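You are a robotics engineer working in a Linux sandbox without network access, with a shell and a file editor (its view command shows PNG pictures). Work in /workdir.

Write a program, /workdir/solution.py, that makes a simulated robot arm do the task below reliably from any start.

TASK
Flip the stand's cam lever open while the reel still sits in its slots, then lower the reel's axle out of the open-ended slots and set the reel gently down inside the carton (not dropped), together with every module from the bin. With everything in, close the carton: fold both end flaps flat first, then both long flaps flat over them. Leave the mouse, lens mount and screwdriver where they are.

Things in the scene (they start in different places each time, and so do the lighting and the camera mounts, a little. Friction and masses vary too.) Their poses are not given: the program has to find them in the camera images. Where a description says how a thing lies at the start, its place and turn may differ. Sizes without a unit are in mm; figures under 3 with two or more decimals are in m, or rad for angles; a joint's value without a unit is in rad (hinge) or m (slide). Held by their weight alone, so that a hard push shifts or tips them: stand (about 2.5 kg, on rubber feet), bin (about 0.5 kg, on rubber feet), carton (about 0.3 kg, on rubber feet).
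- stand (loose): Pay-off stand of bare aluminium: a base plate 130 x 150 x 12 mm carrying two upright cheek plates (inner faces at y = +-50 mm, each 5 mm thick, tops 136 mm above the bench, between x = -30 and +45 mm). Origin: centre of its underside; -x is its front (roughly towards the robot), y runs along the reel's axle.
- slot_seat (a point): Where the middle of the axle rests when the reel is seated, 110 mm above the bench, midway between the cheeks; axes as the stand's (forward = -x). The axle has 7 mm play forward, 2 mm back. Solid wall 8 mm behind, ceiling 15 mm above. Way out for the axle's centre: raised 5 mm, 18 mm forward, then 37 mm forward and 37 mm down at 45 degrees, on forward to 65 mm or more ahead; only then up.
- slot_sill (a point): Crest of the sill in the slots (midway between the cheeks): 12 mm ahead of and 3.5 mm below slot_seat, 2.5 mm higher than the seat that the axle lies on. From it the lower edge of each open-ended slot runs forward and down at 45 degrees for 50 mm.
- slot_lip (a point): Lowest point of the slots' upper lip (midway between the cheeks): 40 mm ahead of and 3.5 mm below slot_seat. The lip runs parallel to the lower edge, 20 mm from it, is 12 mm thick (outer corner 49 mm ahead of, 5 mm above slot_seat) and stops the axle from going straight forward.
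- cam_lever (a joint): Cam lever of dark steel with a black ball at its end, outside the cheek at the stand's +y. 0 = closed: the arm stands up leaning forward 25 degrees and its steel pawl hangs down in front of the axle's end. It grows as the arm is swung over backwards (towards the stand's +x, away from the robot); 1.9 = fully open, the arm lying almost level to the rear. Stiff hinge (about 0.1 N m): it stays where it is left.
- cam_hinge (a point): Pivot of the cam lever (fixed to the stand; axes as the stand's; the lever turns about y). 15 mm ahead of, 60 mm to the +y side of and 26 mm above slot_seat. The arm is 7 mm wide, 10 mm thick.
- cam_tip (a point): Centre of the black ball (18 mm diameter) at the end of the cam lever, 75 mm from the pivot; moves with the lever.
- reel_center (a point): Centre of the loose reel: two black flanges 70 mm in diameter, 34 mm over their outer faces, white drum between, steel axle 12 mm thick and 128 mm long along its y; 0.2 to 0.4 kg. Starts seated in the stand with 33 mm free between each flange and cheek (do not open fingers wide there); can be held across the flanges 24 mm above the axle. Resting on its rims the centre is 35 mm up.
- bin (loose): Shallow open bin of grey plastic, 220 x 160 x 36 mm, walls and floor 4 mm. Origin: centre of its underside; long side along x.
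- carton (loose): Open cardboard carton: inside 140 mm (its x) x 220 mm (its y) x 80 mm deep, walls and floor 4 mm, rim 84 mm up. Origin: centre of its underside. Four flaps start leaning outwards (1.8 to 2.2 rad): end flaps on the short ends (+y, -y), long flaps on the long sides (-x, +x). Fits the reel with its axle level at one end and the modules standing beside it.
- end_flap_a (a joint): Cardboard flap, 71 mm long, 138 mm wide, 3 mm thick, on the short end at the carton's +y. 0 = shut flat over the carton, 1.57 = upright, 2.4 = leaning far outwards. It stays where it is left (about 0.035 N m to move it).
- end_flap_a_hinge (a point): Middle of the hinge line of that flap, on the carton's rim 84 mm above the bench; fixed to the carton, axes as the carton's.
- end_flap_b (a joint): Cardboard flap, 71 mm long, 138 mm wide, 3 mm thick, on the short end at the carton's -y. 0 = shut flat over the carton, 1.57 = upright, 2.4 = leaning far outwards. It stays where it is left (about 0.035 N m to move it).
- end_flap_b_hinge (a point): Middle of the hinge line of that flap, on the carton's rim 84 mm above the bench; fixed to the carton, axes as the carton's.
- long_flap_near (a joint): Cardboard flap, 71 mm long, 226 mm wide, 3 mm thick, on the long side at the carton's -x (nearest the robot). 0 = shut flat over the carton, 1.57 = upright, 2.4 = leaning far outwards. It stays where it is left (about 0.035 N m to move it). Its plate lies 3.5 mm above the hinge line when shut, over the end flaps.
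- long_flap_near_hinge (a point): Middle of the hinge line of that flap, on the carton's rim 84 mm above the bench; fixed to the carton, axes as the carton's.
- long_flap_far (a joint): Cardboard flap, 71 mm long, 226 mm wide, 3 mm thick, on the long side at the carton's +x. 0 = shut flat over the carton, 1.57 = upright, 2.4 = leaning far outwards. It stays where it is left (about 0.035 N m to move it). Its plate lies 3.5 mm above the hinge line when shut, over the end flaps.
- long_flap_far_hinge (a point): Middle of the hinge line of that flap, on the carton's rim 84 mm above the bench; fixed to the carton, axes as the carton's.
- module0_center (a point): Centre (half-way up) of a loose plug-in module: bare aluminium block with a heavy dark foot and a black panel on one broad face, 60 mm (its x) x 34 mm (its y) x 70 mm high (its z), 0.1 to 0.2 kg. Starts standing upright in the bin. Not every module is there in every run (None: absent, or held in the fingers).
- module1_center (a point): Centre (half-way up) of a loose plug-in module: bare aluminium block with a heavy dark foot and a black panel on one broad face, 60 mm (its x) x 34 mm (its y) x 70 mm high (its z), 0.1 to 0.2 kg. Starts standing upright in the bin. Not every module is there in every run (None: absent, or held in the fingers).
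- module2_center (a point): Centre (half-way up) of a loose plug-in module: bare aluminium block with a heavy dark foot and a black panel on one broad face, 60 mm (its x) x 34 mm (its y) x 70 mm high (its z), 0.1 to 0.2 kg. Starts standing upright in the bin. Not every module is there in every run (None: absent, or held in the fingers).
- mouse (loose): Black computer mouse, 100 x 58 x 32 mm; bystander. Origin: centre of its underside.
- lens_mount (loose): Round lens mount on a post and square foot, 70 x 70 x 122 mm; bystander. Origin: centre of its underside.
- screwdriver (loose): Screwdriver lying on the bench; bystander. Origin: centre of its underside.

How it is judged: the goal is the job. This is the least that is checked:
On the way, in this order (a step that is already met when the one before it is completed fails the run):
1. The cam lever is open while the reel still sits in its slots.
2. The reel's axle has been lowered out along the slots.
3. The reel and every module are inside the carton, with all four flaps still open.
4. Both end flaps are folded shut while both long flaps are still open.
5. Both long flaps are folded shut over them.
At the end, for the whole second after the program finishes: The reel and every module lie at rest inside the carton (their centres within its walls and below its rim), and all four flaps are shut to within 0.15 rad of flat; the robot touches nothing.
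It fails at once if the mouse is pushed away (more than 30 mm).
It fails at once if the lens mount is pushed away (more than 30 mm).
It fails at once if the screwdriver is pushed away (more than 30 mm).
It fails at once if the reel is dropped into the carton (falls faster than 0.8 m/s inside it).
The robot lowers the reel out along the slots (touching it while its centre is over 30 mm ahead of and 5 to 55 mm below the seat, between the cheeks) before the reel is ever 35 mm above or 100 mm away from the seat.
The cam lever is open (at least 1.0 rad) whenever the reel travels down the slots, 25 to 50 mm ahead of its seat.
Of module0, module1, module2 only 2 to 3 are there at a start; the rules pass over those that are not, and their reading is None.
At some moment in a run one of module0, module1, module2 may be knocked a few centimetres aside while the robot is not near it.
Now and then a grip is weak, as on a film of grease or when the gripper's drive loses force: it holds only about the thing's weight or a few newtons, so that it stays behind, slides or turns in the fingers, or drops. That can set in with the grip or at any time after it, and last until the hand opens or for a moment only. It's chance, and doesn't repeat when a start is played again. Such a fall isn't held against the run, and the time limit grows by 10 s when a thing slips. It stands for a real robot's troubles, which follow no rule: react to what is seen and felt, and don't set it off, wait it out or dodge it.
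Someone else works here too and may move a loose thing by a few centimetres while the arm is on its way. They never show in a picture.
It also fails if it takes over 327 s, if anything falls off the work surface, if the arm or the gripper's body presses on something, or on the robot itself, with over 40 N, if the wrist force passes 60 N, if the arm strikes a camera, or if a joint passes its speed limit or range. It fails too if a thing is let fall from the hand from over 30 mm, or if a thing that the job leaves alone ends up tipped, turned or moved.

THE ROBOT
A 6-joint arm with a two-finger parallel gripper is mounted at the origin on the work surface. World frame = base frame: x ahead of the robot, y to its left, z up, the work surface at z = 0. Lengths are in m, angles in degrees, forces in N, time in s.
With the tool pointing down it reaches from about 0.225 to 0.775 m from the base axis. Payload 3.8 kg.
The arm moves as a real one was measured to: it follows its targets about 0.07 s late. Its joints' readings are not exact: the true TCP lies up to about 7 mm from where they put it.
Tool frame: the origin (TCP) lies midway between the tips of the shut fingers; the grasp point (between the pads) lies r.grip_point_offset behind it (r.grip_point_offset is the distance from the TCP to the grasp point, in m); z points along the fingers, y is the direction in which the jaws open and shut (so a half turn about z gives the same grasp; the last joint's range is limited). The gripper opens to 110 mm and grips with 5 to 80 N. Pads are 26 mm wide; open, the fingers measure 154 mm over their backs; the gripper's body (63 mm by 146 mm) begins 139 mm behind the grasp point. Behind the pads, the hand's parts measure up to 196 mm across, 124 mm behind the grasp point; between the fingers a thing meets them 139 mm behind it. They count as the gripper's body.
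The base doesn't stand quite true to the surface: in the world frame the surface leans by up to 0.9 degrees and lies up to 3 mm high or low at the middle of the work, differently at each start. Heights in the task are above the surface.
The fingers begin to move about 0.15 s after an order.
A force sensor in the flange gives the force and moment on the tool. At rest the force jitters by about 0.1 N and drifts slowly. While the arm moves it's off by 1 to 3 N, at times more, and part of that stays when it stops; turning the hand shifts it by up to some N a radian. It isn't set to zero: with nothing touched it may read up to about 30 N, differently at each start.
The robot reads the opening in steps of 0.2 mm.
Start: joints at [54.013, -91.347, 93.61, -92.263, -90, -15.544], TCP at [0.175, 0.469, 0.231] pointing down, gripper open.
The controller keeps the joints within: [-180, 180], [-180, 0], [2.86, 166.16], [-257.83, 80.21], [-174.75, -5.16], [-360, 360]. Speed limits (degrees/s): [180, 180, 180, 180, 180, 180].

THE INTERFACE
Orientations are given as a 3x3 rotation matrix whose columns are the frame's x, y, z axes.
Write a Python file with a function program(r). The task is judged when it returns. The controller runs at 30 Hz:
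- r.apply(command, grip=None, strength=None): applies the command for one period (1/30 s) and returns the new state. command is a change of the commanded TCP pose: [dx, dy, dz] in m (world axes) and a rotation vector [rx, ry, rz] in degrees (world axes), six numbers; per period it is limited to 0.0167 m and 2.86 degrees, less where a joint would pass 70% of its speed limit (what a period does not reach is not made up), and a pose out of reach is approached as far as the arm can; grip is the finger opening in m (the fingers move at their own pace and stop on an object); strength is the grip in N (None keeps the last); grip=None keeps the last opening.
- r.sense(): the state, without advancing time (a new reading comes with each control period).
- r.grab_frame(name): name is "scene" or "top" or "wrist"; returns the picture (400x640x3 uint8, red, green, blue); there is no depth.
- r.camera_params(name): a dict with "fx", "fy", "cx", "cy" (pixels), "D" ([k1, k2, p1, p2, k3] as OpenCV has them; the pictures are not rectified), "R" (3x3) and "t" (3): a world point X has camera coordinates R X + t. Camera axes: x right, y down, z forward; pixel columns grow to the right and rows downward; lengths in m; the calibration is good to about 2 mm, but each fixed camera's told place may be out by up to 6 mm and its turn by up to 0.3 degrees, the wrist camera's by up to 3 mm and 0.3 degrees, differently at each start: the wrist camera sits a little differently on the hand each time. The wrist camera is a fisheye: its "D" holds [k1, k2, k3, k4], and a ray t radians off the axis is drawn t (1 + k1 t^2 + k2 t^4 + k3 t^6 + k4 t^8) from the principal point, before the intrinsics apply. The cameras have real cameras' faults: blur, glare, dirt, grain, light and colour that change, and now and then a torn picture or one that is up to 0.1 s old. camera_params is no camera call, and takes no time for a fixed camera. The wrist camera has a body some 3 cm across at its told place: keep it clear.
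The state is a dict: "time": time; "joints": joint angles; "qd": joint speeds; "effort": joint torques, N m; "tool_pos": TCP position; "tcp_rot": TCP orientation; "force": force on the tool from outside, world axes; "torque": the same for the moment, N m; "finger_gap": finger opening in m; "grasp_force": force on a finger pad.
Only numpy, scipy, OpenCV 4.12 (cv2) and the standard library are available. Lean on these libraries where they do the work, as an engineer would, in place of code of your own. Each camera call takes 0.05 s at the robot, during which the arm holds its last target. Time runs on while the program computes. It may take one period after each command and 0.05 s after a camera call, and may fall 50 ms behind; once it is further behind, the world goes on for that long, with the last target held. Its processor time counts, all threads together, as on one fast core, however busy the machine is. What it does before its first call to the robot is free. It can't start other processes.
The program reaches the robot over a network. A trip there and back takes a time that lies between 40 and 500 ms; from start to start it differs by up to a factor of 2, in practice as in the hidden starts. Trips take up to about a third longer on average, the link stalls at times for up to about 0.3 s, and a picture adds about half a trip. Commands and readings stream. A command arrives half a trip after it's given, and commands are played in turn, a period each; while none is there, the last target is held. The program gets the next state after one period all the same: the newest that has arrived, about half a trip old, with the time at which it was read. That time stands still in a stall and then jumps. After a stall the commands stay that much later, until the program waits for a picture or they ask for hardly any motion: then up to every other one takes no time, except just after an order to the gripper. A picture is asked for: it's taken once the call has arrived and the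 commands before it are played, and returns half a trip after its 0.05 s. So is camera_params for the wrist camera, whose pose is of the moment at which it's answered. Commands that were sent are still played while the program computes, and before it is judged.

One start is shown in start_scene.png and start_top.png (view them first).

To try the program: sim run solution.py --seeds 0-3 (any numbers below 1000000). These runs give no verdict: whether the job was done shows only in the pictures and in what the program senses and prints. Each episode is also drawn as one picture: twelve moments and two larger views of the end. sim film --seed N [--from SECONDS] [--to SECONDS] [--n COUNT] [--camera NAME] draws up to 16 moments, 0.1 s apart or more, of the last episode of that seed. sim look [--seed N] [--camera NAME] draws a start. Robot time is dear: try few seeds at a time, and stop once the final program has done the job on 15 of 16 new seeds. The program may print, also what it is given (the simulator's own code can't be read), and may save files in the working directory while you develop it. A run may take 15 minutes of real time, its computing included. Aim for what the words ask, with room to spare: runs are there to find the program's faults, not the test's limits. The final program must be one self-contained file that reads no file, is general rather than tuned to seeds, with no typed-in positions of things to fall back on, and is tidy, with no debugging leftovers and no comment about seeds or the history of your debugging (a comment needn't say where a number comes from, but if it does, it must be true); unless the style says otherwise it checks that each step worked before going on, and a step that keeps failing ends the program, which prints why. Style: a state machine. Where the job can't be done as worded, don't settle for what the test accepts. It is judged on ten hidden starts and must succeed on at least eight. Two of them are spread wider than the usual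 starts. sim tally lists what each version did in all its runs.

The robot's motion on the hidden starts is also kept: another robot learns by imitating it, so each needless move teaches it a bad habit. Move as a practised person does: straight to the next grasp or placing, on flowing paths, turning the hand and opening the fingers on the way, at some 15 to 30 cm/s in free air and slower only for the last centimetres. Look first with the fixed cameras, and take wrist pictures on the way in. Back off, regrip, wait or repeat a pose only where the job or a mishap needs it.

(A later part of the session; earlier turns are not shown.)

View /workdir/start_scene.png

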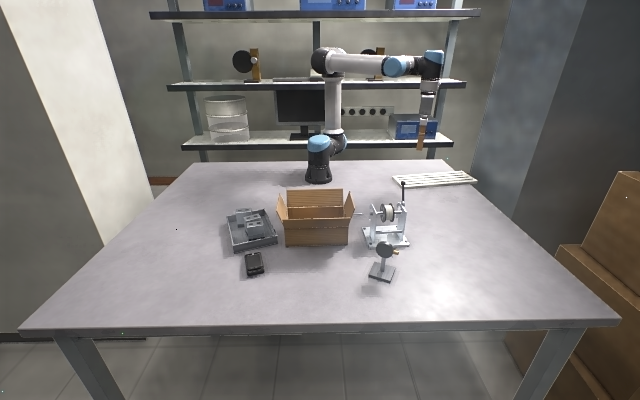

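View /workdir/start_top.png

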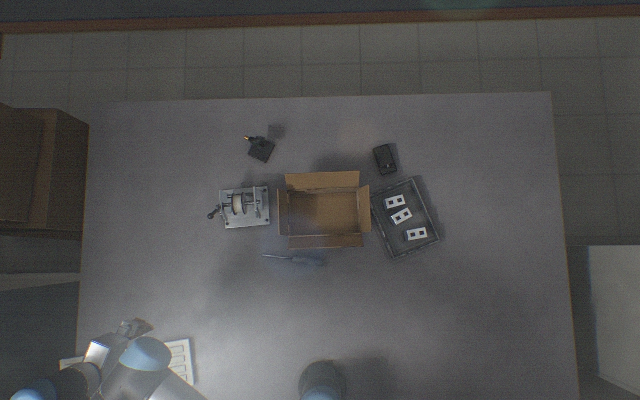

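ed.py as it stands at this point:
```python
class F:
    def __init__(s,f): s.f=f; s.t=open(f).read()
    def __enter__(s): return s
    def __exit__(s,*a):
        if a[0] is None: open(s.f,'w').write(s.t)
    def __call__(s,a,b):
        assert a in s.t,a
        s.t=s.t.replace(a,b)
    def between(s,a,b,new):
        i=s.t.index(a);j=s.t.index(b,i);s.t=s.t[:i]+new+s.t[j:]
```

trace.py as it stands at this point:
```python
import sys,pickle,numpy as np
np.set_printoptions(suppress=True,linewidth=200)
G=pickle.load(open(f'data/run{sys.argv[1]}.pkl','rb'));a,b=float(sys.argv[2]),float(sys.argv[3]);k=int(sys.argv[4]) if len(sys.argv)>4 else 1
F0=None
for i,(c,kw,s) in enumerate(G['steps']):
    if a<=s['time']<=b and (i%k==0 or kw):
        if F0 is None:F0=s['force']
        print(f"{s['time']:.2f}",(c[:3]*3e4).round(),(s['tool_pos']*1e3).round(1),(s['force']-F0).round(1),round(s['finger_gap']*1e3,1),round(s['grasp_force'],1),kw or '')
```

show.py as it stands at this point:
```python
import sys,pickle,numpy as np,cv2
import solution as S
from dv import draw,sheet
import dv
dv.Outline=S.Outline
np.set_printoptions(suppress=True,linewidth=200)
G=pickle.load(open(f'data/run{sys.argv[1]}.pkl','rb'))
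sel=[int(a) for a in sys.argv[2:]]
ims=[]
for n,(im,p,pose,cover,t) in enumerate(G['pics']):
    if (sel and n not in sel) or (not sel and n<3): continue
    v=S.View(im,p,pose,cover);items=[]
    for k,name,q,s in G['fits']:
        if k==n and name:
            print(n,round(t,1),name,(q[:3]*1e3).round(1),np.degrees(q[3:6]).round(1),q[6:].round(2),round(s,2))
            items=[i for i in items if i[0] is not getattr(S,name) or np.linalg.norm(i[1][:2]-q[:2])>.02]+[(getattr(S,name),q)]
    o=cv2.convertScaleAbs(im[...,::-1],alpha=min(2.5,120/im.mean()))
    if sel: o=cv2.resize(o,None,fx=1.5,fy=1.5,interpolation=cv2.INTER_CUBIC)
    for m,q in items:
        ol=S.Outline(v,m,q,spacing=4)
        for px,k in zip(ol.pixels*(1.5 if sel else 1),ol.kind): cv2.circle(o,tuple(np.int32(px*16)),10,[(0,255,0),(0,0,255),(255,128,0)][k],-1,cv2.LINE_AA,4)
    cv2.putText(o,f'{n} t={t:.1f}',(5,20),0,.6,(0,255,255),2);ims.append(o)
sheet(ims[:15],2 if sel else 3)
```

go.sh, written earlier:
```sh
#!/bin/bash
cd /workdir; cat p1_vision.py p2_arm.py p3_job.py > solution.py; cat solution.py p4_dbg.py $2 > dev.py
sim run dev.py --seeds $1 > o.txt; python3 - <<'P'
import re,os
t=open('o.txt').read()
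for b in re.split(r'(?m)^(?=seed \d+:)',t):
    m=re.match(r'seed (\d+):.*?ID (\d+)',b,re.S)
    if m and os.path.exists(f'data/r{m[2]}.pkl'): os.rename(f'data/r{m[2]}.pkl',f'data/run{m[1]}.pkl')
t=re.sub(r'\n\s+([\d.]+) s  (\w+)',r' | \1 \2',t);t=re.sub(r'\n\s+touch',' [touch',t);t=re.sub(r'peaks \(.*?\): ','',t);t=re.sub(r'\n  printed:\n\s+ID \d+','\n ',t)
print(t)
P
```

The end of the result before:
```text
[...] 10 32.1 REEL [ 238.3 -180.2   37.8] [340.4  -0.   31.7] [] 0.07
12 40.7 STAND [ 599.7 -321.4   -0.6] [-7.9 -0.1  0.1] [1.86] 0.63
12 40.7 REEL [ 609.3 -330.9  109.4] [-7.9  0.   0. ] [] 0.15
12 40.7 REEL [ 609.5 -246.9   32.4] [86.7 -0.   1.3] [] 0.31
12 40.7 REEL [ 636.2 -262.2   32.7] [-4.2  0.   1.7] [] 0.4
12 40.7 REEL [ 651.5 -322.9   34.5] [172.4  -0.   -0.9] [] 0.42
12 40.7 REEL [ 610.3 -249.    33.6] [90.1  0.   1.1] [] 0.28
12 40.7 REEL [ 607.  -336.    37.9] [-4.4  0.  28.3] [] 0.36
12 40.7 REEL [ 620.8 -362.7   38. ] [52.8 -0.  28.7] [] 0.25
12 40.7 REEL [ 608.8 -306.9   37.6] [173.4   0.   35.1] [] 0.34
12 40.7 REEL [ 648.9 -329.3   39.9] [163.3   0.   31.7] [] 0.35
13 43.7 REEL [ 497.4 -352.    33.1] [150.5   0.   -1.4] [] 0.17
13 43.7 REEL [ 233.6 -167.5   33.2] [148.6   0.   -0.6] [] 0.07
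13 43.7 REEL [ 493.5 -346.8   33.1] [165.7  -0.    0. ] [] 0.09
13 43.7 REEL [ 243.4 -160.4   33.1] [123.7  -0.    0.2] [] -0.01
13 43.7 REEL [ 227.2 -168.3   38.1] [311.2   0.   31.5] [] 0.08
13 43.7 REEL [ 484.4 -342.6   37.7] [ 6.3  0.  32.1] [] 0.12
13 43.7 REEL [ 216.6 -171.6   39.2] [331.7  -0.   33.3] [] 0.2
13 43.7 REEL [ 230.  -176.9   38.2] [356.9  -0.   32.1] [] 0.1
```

```bash
cd /workdir && python3 - <<'P'
from ed import F
with F('p3_job.py') as r:
    r('''            return any(np.linalg.norm(t.pose[:3] - pose[:3]) < 28 * MM for t in self.things)
''','''            in_stand = np.linalg.norm(pose[:2] - self.stand[:2]) < 80 * MM
            return in_stand or any(np.linalg.norm(t.pose[:3] - pose[:3]) < 28 * MM for t in self.things)
''')
P
./go.sh 12-19
```

```text
seed 12: ran (78.81 s, 3.54 s of it while the program computed)
  {'wrist_N': 15.06, 'joint_speed': 0.35}; upsets: ['module0 knocked at 14.6 s']
  | 0.0 survey | 0.0 open_lever | 9.4 take_reel | 12.4 lower_out | 14.5 stow [ load -1.0 -2.9 0 s0.63 [ True dz -6.0 F 15.5 | 20.5 take_thing
              trouble seeing the next thing where it was | 24.1 take_thing | 27.8 stow [ WEAK 28.0 4.0/14 [ load -1.3 -4.5 1 s0.85 [ True dz -16.0 F 12.1 | 36.1 take_thing | 41.1 stow [ load -1.1 -1.2 1 s0.69 [ True dz -3.5 F 13.7 | 47.7 take_thing | 52.4 stow [ load -1.0 -0.2 1 s0.70 [ True dz -3.8 F 14.9 | 59.0 check_contents | 60.6 fold_end_flaps [ True dz -3.1 F 10.1 [ True dz -4.7 F 8.6 | 67.6 check_end_flaps | 69.2 fold_long_flaps [ True dz -4.1 F 10.8 [ True dz -4.0 F 9.3 | 75.5 check_long_flaps
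    Done: the carton is packed and closed.
seed 13: ran (75.21 s, 4.96 s of it while the program computed)
  {'wrist_N': 33.46, 'joint_speed': 0.3}; upsets: ['carton was moved 32 mm at 17.0 s', 'module0 knocked at 46.8 s']
  | 0.0 survey | 0.0 open_lever | 9.3 take_reel | 12.1 lower_out | 14.3 stow [ load -1.1 -0.5 0 s0.74 [ True dz -5.4 F 14.0 | 21.3 take_thing | 26.2 stow [ load -0.7 1.0 1 s0.75 [ True dz -4.8 F 14.1 | 32.4 take_thing | 36.6 stow [ load 0.1 3.8 1 s0.71 [ True dz -3.8 F 13.7 | 42.7 take_thing | 46.8 stow [ load -0.7 1.8 1 s0.76 [ True dz -4.0 F 13.4 | 52.5 check_contents | 54.0 fold_end_flaps [ True dz -3.1 F 12.8 [ True dz -3.1 F 10.4 | 61.0 check_end_flaps | 62.4 fold_long_flaps [ True dz -3.6 F 19.3
              bumped: 17 N at the wrist
              trouble moving freely in fold_long_flaps | 66.5 check_long_flaps
              bumped: 18 N at the wrist
              trouble moving freely in check_long_flaps | 67.6 check_long_flaps
              trouble folding the long flaps | 68.8 fold_long_flaps [ True dz -3.6 F 11.7 | 72.0 check_long_flaps
    Done: the carton is packed and closed.
seed 14: ran (67.77 s, 4.17 s of it while the program computed)
  {'wrist_N': 11.89, 'joint_speed': 0.38}; upsets: ['module2 knocked at 50.4 s']
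  | 0.0 survey | 0.0 open_lever | 9.1 take_reel | 11.8 lower_out | 14.0 stow [ load -1.2 -0.7 0 s0.55 [ True dz -4.7 F 16.6 | 19.9 take_thing | 24.4 stow [ load -0.2 -4.0 1 s0.75 [ True dz -3.0 F 12.8 | 30.0 take_thing | 33.9 stow [ load -0.7 0.7 1 s0.78 [ True dz -3.3 F 11.7 | 39.3 take_thing | 43.2 stow [ load -1.1 0.7 2 s0.70 [ True dz -5.2 F 12.0 | 49.2 check_contents | 50.8 fold_end_flaps [ True dz -3.3 F 7.1 [ True dz -2.0 F 8.7 | 57.3 check_end_flaps | 58.8 fold_long_flaps [ True dz -3.4 F 8.4 [ True dz -2.5 F 7.2 | 64.7 check_long_flaps
    Done: the carton is packed and closed.
seed 15: ran (61.22 s, 3.15 s of it while the program computed)
  {'wrist_N': 21.02, 'joint_speed': 0.47}; upsets: ['module1 knocked at 32.9 s']
  | 0.0 survey | 0.0 open_lever | 8.2 take_reel | 11.1 lower_out | 13.2 stow [ load -0.4 -0.6 0 s0.60 [ True dz -4.1 F 16.9 | 19.4 take_thing | 24.4 stow [ load -1.3 -3.2 0 s0.74 [ True dz -6.8 F 13.9 | 30.9 take_thing | 35.4 stow [ load -0.3 -2.0 0 s0.76 [ True dz -4.9 F 10.8 | 41.7 check_contents | 43.4 fold_end_flaps [ True dz -4.1 F 14.2 [ True dz -2.9 F 13.1 | 50.4 check_end_flaps | 52.0 fold_long_flaps [ True dz -4.2 F 16.0 [ True dz -3.7 F 16.0 | 58.0 check_long_flaps
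    Done: the carton is packed and closed.
seed 16: ran (64.13 s, 4.16 s of it while the program computed)
  {'wrist_N': 16.52, 'joint_speed': 0.46}; upsets: ['carton was moved 20 mm at 18.9 s']
  | 0.0 survey | 0.0 open_lever | 9.8 take_reel | 12.6 lower_out
              bumped: 11 N at the wrist
              trouble moving freely in lower_out | 14.0 check_slots [ load 1.2 -6.3 0 s0.53 | 14.4 lower_out | 16.4 stow [ load -0.2 -1.0 0 s0.57 [ True dz -6.3 F 16.1 | 23.1 take_thing | 27.4 stow [ load -1.4 -1.1 1 s0.82 [ True dz -6.1 F 14.1 | 33.9 take_thing | 38.3 stow [ load -1.1 -1.0 1 s0.79 [ True dz -6.2 F 14.2 | 44.7 check_contents | 46.3 fold_end_flaps [ True dz -4.8 F 9.4 [ True dz -3.4 F 8.6 | 53.3 check_end_flaps | 54.8 fold_long_flaps [ True dz -3.8 F 8.7 [ True dz -3.7 F 9.0 | 60.9 check_long_flaps
    Done: the carton is packed and closed.
seed 17: ran (101.08 s, 6.32 s of it while the program computed)
  {'wrist_N': 16.87, 'joint_speed': 0.29}; upsets: ['module1 knocked at 38.8 s']
  | 0.0 survey | 0.0 open_lever | 7.2 take_reel | 10.1 lower_out | 12.2 stow [ load -1.1 -2.2 0 s0.67 [ True dz -5.4 F 16.8 | 18.2 take_thing | 23.7 stow [ load -1.7 -3.3 1 s0.76 [ True dz -7.2 F 13.2 | 31.1 take_thing | 36.2 stow [ load -1.3 -1.6 1 s0.78
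              trouble seeing into the carton | 40.2 stow [ load 0.7 0.0 1 s0.65 [ True dz -2.9 F 13.7 | 46.1 take_thing | 51.1 stow [ load -0.9 -0.1 1 s0.70 | 55.0 make_room
              trouble finding room in the carton [ True dz -4.1 F 14.5 | 60.3 take_thing | 65.5 stow [ load -1.4 -1.6 1 s0.76 [ True dz -6.5 F 13.2 | 70.3 take_thing | 75.3 stow [ load -0.7 0.0 1 s0.77 [ True dz -3.6 F 14.0 | 82.5 check_contents | 84.1 fold_end_flaps [ True dz -2.9 F 13.7 [ True dz -3.7 F 14.8 | 90.3 check_end_flaps | 91.8 fold_long_flaps [ True dz -4.6 F 16.1 [ True dz -4.4 F 14.1 | 98.0 check_long_flaps
    Done: the carton is packed and closed.
seed 18: ran (61.94 s, 3.43 s of it while the program computed)
  {'wrist_N': 14.24, 'joint_speed': 0.4}; upsets: ['module0 knocked at 7.5 s', 'carton was moved 35 mm at 16.7 s']
  | 0.0 survey | 0.0 open_lever | 9.5 take_reel | 12.5 lower_out | 14.6 stow [ load -0.7 -1.9 0 s0.52 [ True dz -4.8 F 16.4 | 20.4 take_thing | 25.5 stow [ load -2.8 -2.4 0 s0.83 [ True dz -7.8 F 12.4 | 31.8 take_thing | 36.1 stow [ load -1.3 -1.4 0 s0.78 [ True dz -7.7 F 12.7 | 42.6 check_contents | 44.2 fold_end_flaps [ True dz -4.0 F 9.5 [ True dz -3.7 F 9.5 | 51.5 check_end_flaps | 53.0 fold_long_flaps [ True dz -4.4 F 9.8 [ True dz -4.2 F 9.4 | 58.8 check_long_flaps
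    Done: the carton is packed and closed.
seed 19: ran (62.83 s, 3.52 s of it while the program computed)
  {'wrist_N': 13.62, 'joint_speed': 0.36}; upsets: ['module2 knocked at 11.9 s']
  | 0.0 survey | 0.0 open_lever | 9.8 take_reel | 12.7 lower_out | 14.8 stow [ load -1.2 -1.9 0 s0.60 [ True dz -6.0 F 15.4 | 20.8 take_thing | 26.3 stow [ load -0.1 0.5 0 s0.84 [ True dz -4.9 F 13.8 | 33.1 take_thing | 38.1 stow [ load -0.2 1.5 0 s0.84 [ True dz -4.1 F 13.5 | 45.0 check_contents | 46.6 fold_end_flaps [ True dz -2.4 F 12.8 [ True dz -1.6 F 11.7 | 53.0 check_end_flaps | 54.5 fold_long_flaps [ True dz -2.4 F 12.6 [ True dz -2.3 F 11.9 | 59.7 check_long_flaps
    Done: the carton is packed and closed.
seed 12 drawn, picture: /workdir/pics/film_74_12.png
seed 13 drawn, picture: /workdir/pics/film_74_13.png
seed 14 drawn, picture: /workdir/pics/film_74_14.png
seed 15 drawn, picture: /workdir/pics/film_74_15.png
seed 16 drawn, picture: /workdir/pics/film_74_16.png
seed 17 drawn, picture: /workdir/pics/film_74_17.png
seed 18 drawn, picture: /workdir/pics/film_74_18.png
seed 19 drawn, picture: /workdir/pics/film_74_19.png
8 run
```

```bash
cd /workdir && python3 trace.py 13 64.8 68 2; echo; python3 trace.py 16 12.4 14.2 2; sim film --seed 13 --from 64.5 --to 68 --n 8 --camera scene; python3 show.py 17 | tail -62
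```

View /workdir/pics/film_74_13.png

View /workdir/m0.png

```text
64.87 [  0.   0. -10.] [510.1 104.2  93.2] [0. 0. 0.] 0.5 0.3 
64.93 [  0.   0. -10.] [510.5 104.3  91.1] [ 0.2 -0.1  0.1] 0.5 0.3 
64.99 [  0.   0. -10.] [510.6 104.2  90.2] [ 0.5 -0.   0.4] 0.5 0.3 
65.07 [  0.   0. -10.] [510.8 104.3  89.5] [0.3 0.  0.6] 0.5 0.3 
65.13 [  0.   0. -10.] [510.8 104.2  88.9] [ 0.6 -0.1  1.1] 0.5 0.3 
65.20 [  0.   0. -10.] [510.9 104.2  88.2] [0.7 0.1 1.2] 0.5 0.4 
65.27 [  0.   0. -10.] [510.9 104.2  87.6] [-0.   0.1  5. ] 0.5 2.3 
65.33 [ 1. -0. 27.] [511.  104.2  87.3] [-1.7  0.1  9.1] 0.5 4.3 
65.40 [ 2. -0. 37.] [511.2 104.2  86.8] [-3.8  0.  14.4] 0.5 7.1 
65.47 [0. 0. 0.] [511.3 104.3  86.5] [-5.7  0.1 19.6] 0.5 9.7 
65.53 [0. 0. 2.] [511.3 104.2  86.1] [-8.2 -0.1 25.3] 0.5 12.4 
65.59 [ 0.  0. 32.] [511.4 104.3  85.8] [-10.2  -0.3  30.2] 0.5 15.0 
65.67 [  0.   0. 102.] [511.4 104.2  85.7] [-10.5  -0.6  30.6] 0.5 15.2 
65.73 [  0.   0. 188.] [511.3 104.2  87.2] [-4.2  0.1 10.2] 0.5 4.6 
65.80 [0. 0. 0.] [511.1 104.3  88. ] [-1.3  0.2  2. ] 0.5 0.9 
65.86 [  3.   0. -84.] [511.  104.2  88.3] [-0.   0.  -0.3] 0.5 0.1 
65.92 [   4.    0. -120.] [510.7 104.2  90.7] [-0.1 -0.5 -1.5] 0.5 0.0 
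65.99 [   4.    0. -120.] [510.5 104.2  97.6] [ 0.8 -0.1 -2.4] 0.5 0.0 
66.07 [  3.   0. -86.] [511.3 104.2 109.5] [ 0.  -0.   4.9] 0.5 0.0 
66.12 [0. 0. 0.] [512.  104.2 110.4] [-0.2 -0.4  2.5] 0.5 0.0 
66.19 [0. 0. 0.] [511.7 104.2 103.7] [ 0.4 -0.   0.4] 0.5 0.0 
66.27 [0. 0. 0.] [511.7 104.2  94.6] [-0.2 -0.5 -1.4] 0.5 0.0 
66.33 [0. 0. 0.] [511.5 104.2  88.6] [ 0.4  0.2 -2.1] 0.5 0.0 
66.40 [0. 0. 0.] [511.9 104.2  86.5] [-6.7  0.5 17.7] 0.5 9.1 
66.46 [0. 0. 0.] [512.1 104.2  86.7] [-6.7  0.5 16.7] 0.5 8.4 
66.53 [0. 0. 2.] [512.  104.2  86.7] [-6.7  0.1 15.9] 0.5 8.0 
66.60 [ 0.  0. 11.] [512.  104.2  86.7] [-6.4  0.1 15.7] 0.5 7.8 
66.67 [ 0.  0. 38.] [512.  104.2  86.7] [-6.4  0.2 15.2] 0.5 7.7 
66.73 [ 0.  0. 83.] [512.  104.2  86.9] [-5.6  0.2 12.3] 0.5 6.3 
66.80 [  0.   0. 141.] [511.8 104.3  87.7] [-2.3  0.1  2.7] 0.5 1.8 
66.87 [ -0.  -0. 196.] [511.6 104.2  90.3] [ 0.1 -0.2 -2.2] 0.5 0.0 
66.93 [0. 0. 0.] [511.5 104.2  96.4] [ 0.2 -0.4 -2.1] 0.5 0.0 
66.99 [  1.   0. -84.] [511.5 104.2 104.8] [-0.  -0.  -2.7] 0.5 0.0 
67.06 [   2.    0. -120.] [512.  104.2 116.6] [ 0.2 -0.   4.1] 0.5 0.0 
67.13 [   2.    0. -120.] [512.6 104.2 120. ] [-0.6 -0.3  2.3] 0.5 0.0 
67.20 [   2.    0. -108.] [512.4 104.2 114.4] [-0.4  0.1  1.4] 0.5 0.0 
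67.26 [  0.   0. -18.] [512.2 104.2 107.4] [0.6 0.  0.2] 0.5 0.0 
67.33 [0. 0. 0.] [512.1 104.2  98.4] [ 0.4  0.3 -0.7] 0.5 0.0 
67.40 [0. 0. 0.] [511.9 104.3  92.6] [-0.2  0.4 -2.5] 0.5 0.0 
67.47 [0. 0. 0.] [512.  104.2  90.9] [-0.1  0.4 -0.7] 0.5 0.0 
67.53 [0. 0. 0.] [512.2 104.2  90.9] [-0.   0.1 -0.1] 0.5 0.0 
67.60 [0. 0. 0.] [512.2 104.3  90.9] [-0.   0.2 -0.3] 0.5 0.0 
67.67 [0. 0. 2.] [512.2 104.3  90.9] [ 0.1 -0.1 -0.1] 0.5 0.0 
67.73 [ 0.  0. 11.] [512.3 104.2  91. ] [-0.1 -0.1 -0.1] 0.5 0.0 
67.80 [ 0.  0. 38.] [512.3 104.2  91. ] [ 0.1  0.2 -0.4] 0.5 0.0 
67.87 [ 0.  0. 83.] [512.2 104.2  91.2] [-0.5  0.2 -0.7] 0.5 0.0 
67.93 [  0.   0. 141.] [512.2 104.3  92.3] [-0.2 -0.  -1.2] 0.5 0.0 
67.99 [ -1.  -0. 195.] [512.1 104.3  94.8] [-0.1 -0.1 -1.8] 0.5 0.0 

12.41 [0. 0. 0.] [ 555.7 -414.7  123.3] [0. 0. 0.] 52.0 0.0 
12.47 [0. 0. 0.] [ 555.6 -414.7  123.4] [ 0.1 -0.1 -0.1] 51.5 0.0 
12.54 [0. 0. 0.] [ 555.6 -414.7  123.3] [ 0.1  0.1 -0.1] 34.9 0.0 
12.61 [0. 0. 0.] [ 555.6 -414.7  123.4] [ 0.  -0.1 -0.4] 32.4 20.0 
12.68 [0. 0. 0.] [ 555.7 -414.7  123.4] [ 0.1 -0.3 -0.3] 32.4 20.0 
12.74 [ 0. -0. 10.] [ 555.6 -414.7  123.4] [ 0.1 -0.1 -0.3] 32.4 20.0 
12.81 [ 0. -0. 27.] [ 555.6 -414.7  123.3] [ 0.1 -0.3 -0.4] 32.4 20.0 
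12.88 [-2.  0. 29.] [ 555.6 -414.7  123.3] [ 0.1 -0.2 -0.4] 32.4 20.0 
12.94 [-29.   2.  16.] [ 555.6 -414.6  123.7] [ 0.3 -0.1 -2.5] 32.4 20.0 
13.01 [-57.   4.   2.] [ 555.5 -414.6  124.9] [ 0.2  0.2 -2.7] 32.2 20.0 
13.07 [-60.   4.   1.] [ 555.4 -414.7  126.8] [ 0.7 -0.3 -2.9] 32.2 20.0 
13.14 [-60.   4.   1.] [ 554.2 -414.6  128.2] [ 1.5 -0.5 -2.4] 32.0 20.0 
13.21 [-56.   4. -10.] [ 551.1 -414.3  128.7] [ 1.2 -0.3 -2.5] 31.9 20.0 
13.28 [-46.   3. -35.] [ 547.2 -414.1  128.7] [ 1.9 -0.3 -1.3] 31.9 20.0 
13.34 [-43.   3. -42.] [ 543.6 -413.8  128.9] [ 5.4 -0.4  1.1] 31.9 20.0 
13.41 [-43.   3. -42.] [ 540.5 -413.8  129.2] [7.4 0.  7.4] 31.9 20.0 
13.47 [21. -1. 17.] [ 537.5 -414.   128.4] [ 4.   1.1 19.2] 32.0 20.0 
13.54 [91. -5. 74.] [ 533.5 -413.6  125.2] [-0.8 -0.3 -0.9] 31.9 20.0 
13.61 [66. -4. 53.] [ 530.4 -413.1  121.9] [-2.9 -0.2  0.2] 31.9 20.0 
13.68 [0. 0. 0.] [ 530.7 -412.9  121.8] [-3.6  0.1 -2.7] 31.9 20.0 
13.74 [0. 0. 0.] [ 534.7 -413.3  125.1] [-5.  -0.  -0.4] 31.9 20.0 
13.81 [0. 0. 0.] [ 539.5 -413.8  129.2] [-1.9 -0.4 -1. ] 31.9 20.0 
13.88 [0. 0. 0.] [ 541.7 -413.9  130.8] [ 1.2 -0.2 -1.2] 31.9 20.0 
13.94 [0. 0. 0.] [ 541.9 -413.8  130.8] [ 0.3 -0.9 -0.9] 31.9 20.0 
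14.01 [0. 0. 0.] [ 541.9 -413.8  130.7] [ 0.3 -0.7 -0.7] 31.9 20.0 
14.07 [0. 0. 0.] [ 541.9 -413.8  130.8] [ 0.2 -0.8 -0.9] 31.9 20.0 
picture: /workdir/pics/part_1_13.png
3 3.3 LOADED_STAND [394.  240.6  -1.1] [-3.2  0.   0.3] [0.] 0.61
3 3.3 LOADED_STAND [393.7 240.7  -1.2] [-3.   0.1  0.4] [0.01] 0.61
4 8.3 LOADED_STAND [392.9 241.8  -0.6] [-3.2  0.4  0.5] [1.83] 0.66
4 8.3 REEL [393.6 240.4 109.3] [-3.3  0.   0. ] [] 0.75
5 14.8 CARTON [560.6  55.3  -2. ] [0.7 0.3 0.3] [2.07 1.9  1.95 2.08] 0.59
6 21.8 MODULE [ 439.2 -434.3   33. ] [62.2 -0.  -0. ] [] 0.93
6 21.8 MODULE [ 499.  -461.3   33.5] [66.9 -0.  -0. ] [] 0.69
6 21.8 MODULE [ 378.  -434.1   33.1] [81.7 -0.1  0.3] [] 0.68
7 27.5 CARTON [560.5  53.8  -0.6] [ 0.9  0.3 -0.1] [1.95 1.88 1.87 2.08] 0.58
7 27.5 REEL [559.1 107.8  38.4] [-54.7  -0.   -2.9] [] 0.65
8 34.2 MODULE [ 438.7 -433.7   32.8] [62.4 -0.   0.4] [] 0.72
8 34.2 MODULE [ 499.  -461.1   33.5] [67.2 -0.  -0. ] [] 0.63
9 39.9 CARTON [561.2  54.2  -2.7] [ 0.9 -0.  -0. ] [1.97 1.9  1.94 2.09] 0.54
9 39.9 REEL [560.6 108.2  36.5] [-54.1  -0.   -0.3] [] 0.56
9 39.9 MODULE [590.7 -10.8  36.6] [82.4  0.   0. ] [] 0.03
10 41.8 CARTON [561.1  54.3  -2.9] [0.8 0.1 0.3] [1.95 1.9  1.96 2.09] 0.61
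10 41.8 CARTON [561.1  54.6  -3. ] [0.8 0.2 0.5] [1.95 1.9  1.96 2.09] 0.62
10 41.8 MODULE [546.8   6.9  35.8] [88.3 -0.1  0.2] [] 0.49
10 41.8 REEL [561.4 107.8  36.4] [-54.3   0.   -0.6] [] 0.6
11 49.3 MODULE [ 498.5 -460.7   31.5] [67.3 -0.1  0.4] [] 0.7
12 54.7 CARTON [561.2  54.   -1.9] [0.9 0.  0.2] [1.96 1.89 1.95 2.09] 0.57
12 54.7 CARTON [561.3  54.2  -2. ] [0.9 0.  0.3] [1.96 1.89 1.95 2.09] 0.57
12 54.7 MODULE [606.1   1.   37.3] [90.3  0.2  0. ] [] 0.64
12 54.7 MODULE [546.6   7.3  36.5] [88.8 -0.1  0. ] [] 0.58
12 54.7 REEL [561.6 108.5  37.6] [-54.4  -0.    0.1] [] 0.57
13 63.5 CARTON [560.8  54.   -0.7] [ 0.8  0.2 -0.3] [1.94 1.89 1.91 2.09] 0.62
13 63.5 MODULE [546.3   7.6  36.4] [88.5 -0.   0.2] [] 0.9
13 63.5 MODULE [605.9   1.5  38. ] [90.5  0.   0.3] [] 0.5
13 63.5 REEL [561.6 108.3  38.9] [-54.1   0.   -0.4] [] 0.54
14 66.8 CARTON [561.2  54.   -2.5] [ 0.8 -0.  -0.1] [1.97 1.9  1.91 2.09] 0.55
14 66.8 CARTON [561.2  54.1  -2.5] [ 0.8 -0.  -0.1] [1.97 1.9  1.93 2.09] 0.55
14 66.8 MODULE [605.8   0.8  36.2] [90.6  0.2  0.2] [] 0.38
14 66.8 REEL [560.7 107.9  37.3] [-54.1  -0.   -0.4] [] 0.54
15 73.5 MODULE [ 498.1 -460.7   31.4] [66.9 -0.1  0.5] [] 0.7
16 79.0 CARTON [561.2  54.4  -2.7] [0.8 0.  0.2] [1.96 1.9  1.96 2.09] 0.57
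16 79.0 CARTON [561.3  54.5  -2.6] [0.8 0.  0.3] [1.96 1.9  1.97 2.09] 0.57
16 79.0 MODULE [606.2   0.9  36.6] [90.8  0.2 -0. ] [] 0.63
16 79.0 MODULE [564.6   0.4  35.1] [90.6  0.  -0. ] [] 0.62
16 79.0 REEL [561.5 108.3  37.9] [-54.2  -0.   -0.2] [] 0.57
17 83.8 CARTON [560.7  54.2  -2.5] [0.9 0.3 0.2] [1.95 1.89 1.96 2.09] 0.63
17 83.8 CARTON [560.6  54.4  -2.6] [0.8 0.4 0.3] [1.95 1.9  1.96 2.09] 0.62
17 83.8 MODULE [521.3   1.   36.8] [90.7 -0.   0.1] [] 0.6
17 83.8 MODULE [606.    1.1  37.2] [91.  -0.1 -0. ] [] 0.79
17 83.8 MODULE [564.2   0.3  35.7] [90.7 -0.1  0.3] [] 0.49
17 83.8 REEL [560.9 107.7  37.2] [-54.4   0.    0.5] [] 0.62
18 91.6 CARTON [560.5  54.8  -1.3] [0.7 0.1 0.5] [-0.03  0.    1.94  2.09] 0.69
18 91.6 CARTON [560.5  55.   -1.3] [0.7 0.1 0.6] [-0.03  0.    1.94  2.1 ] 0.7
19 99.2 CARTON [562.   54.6  -0.5] [ 0.9 -0.1  0.3] [-0.    0.    0.08  0.01] 0.84
19 99.2 CARTON [562.1  54.8  -0.2] [ 0.9 -0.2  0.5] [-0.   -0.    0.07  0.  ] 0.84
```

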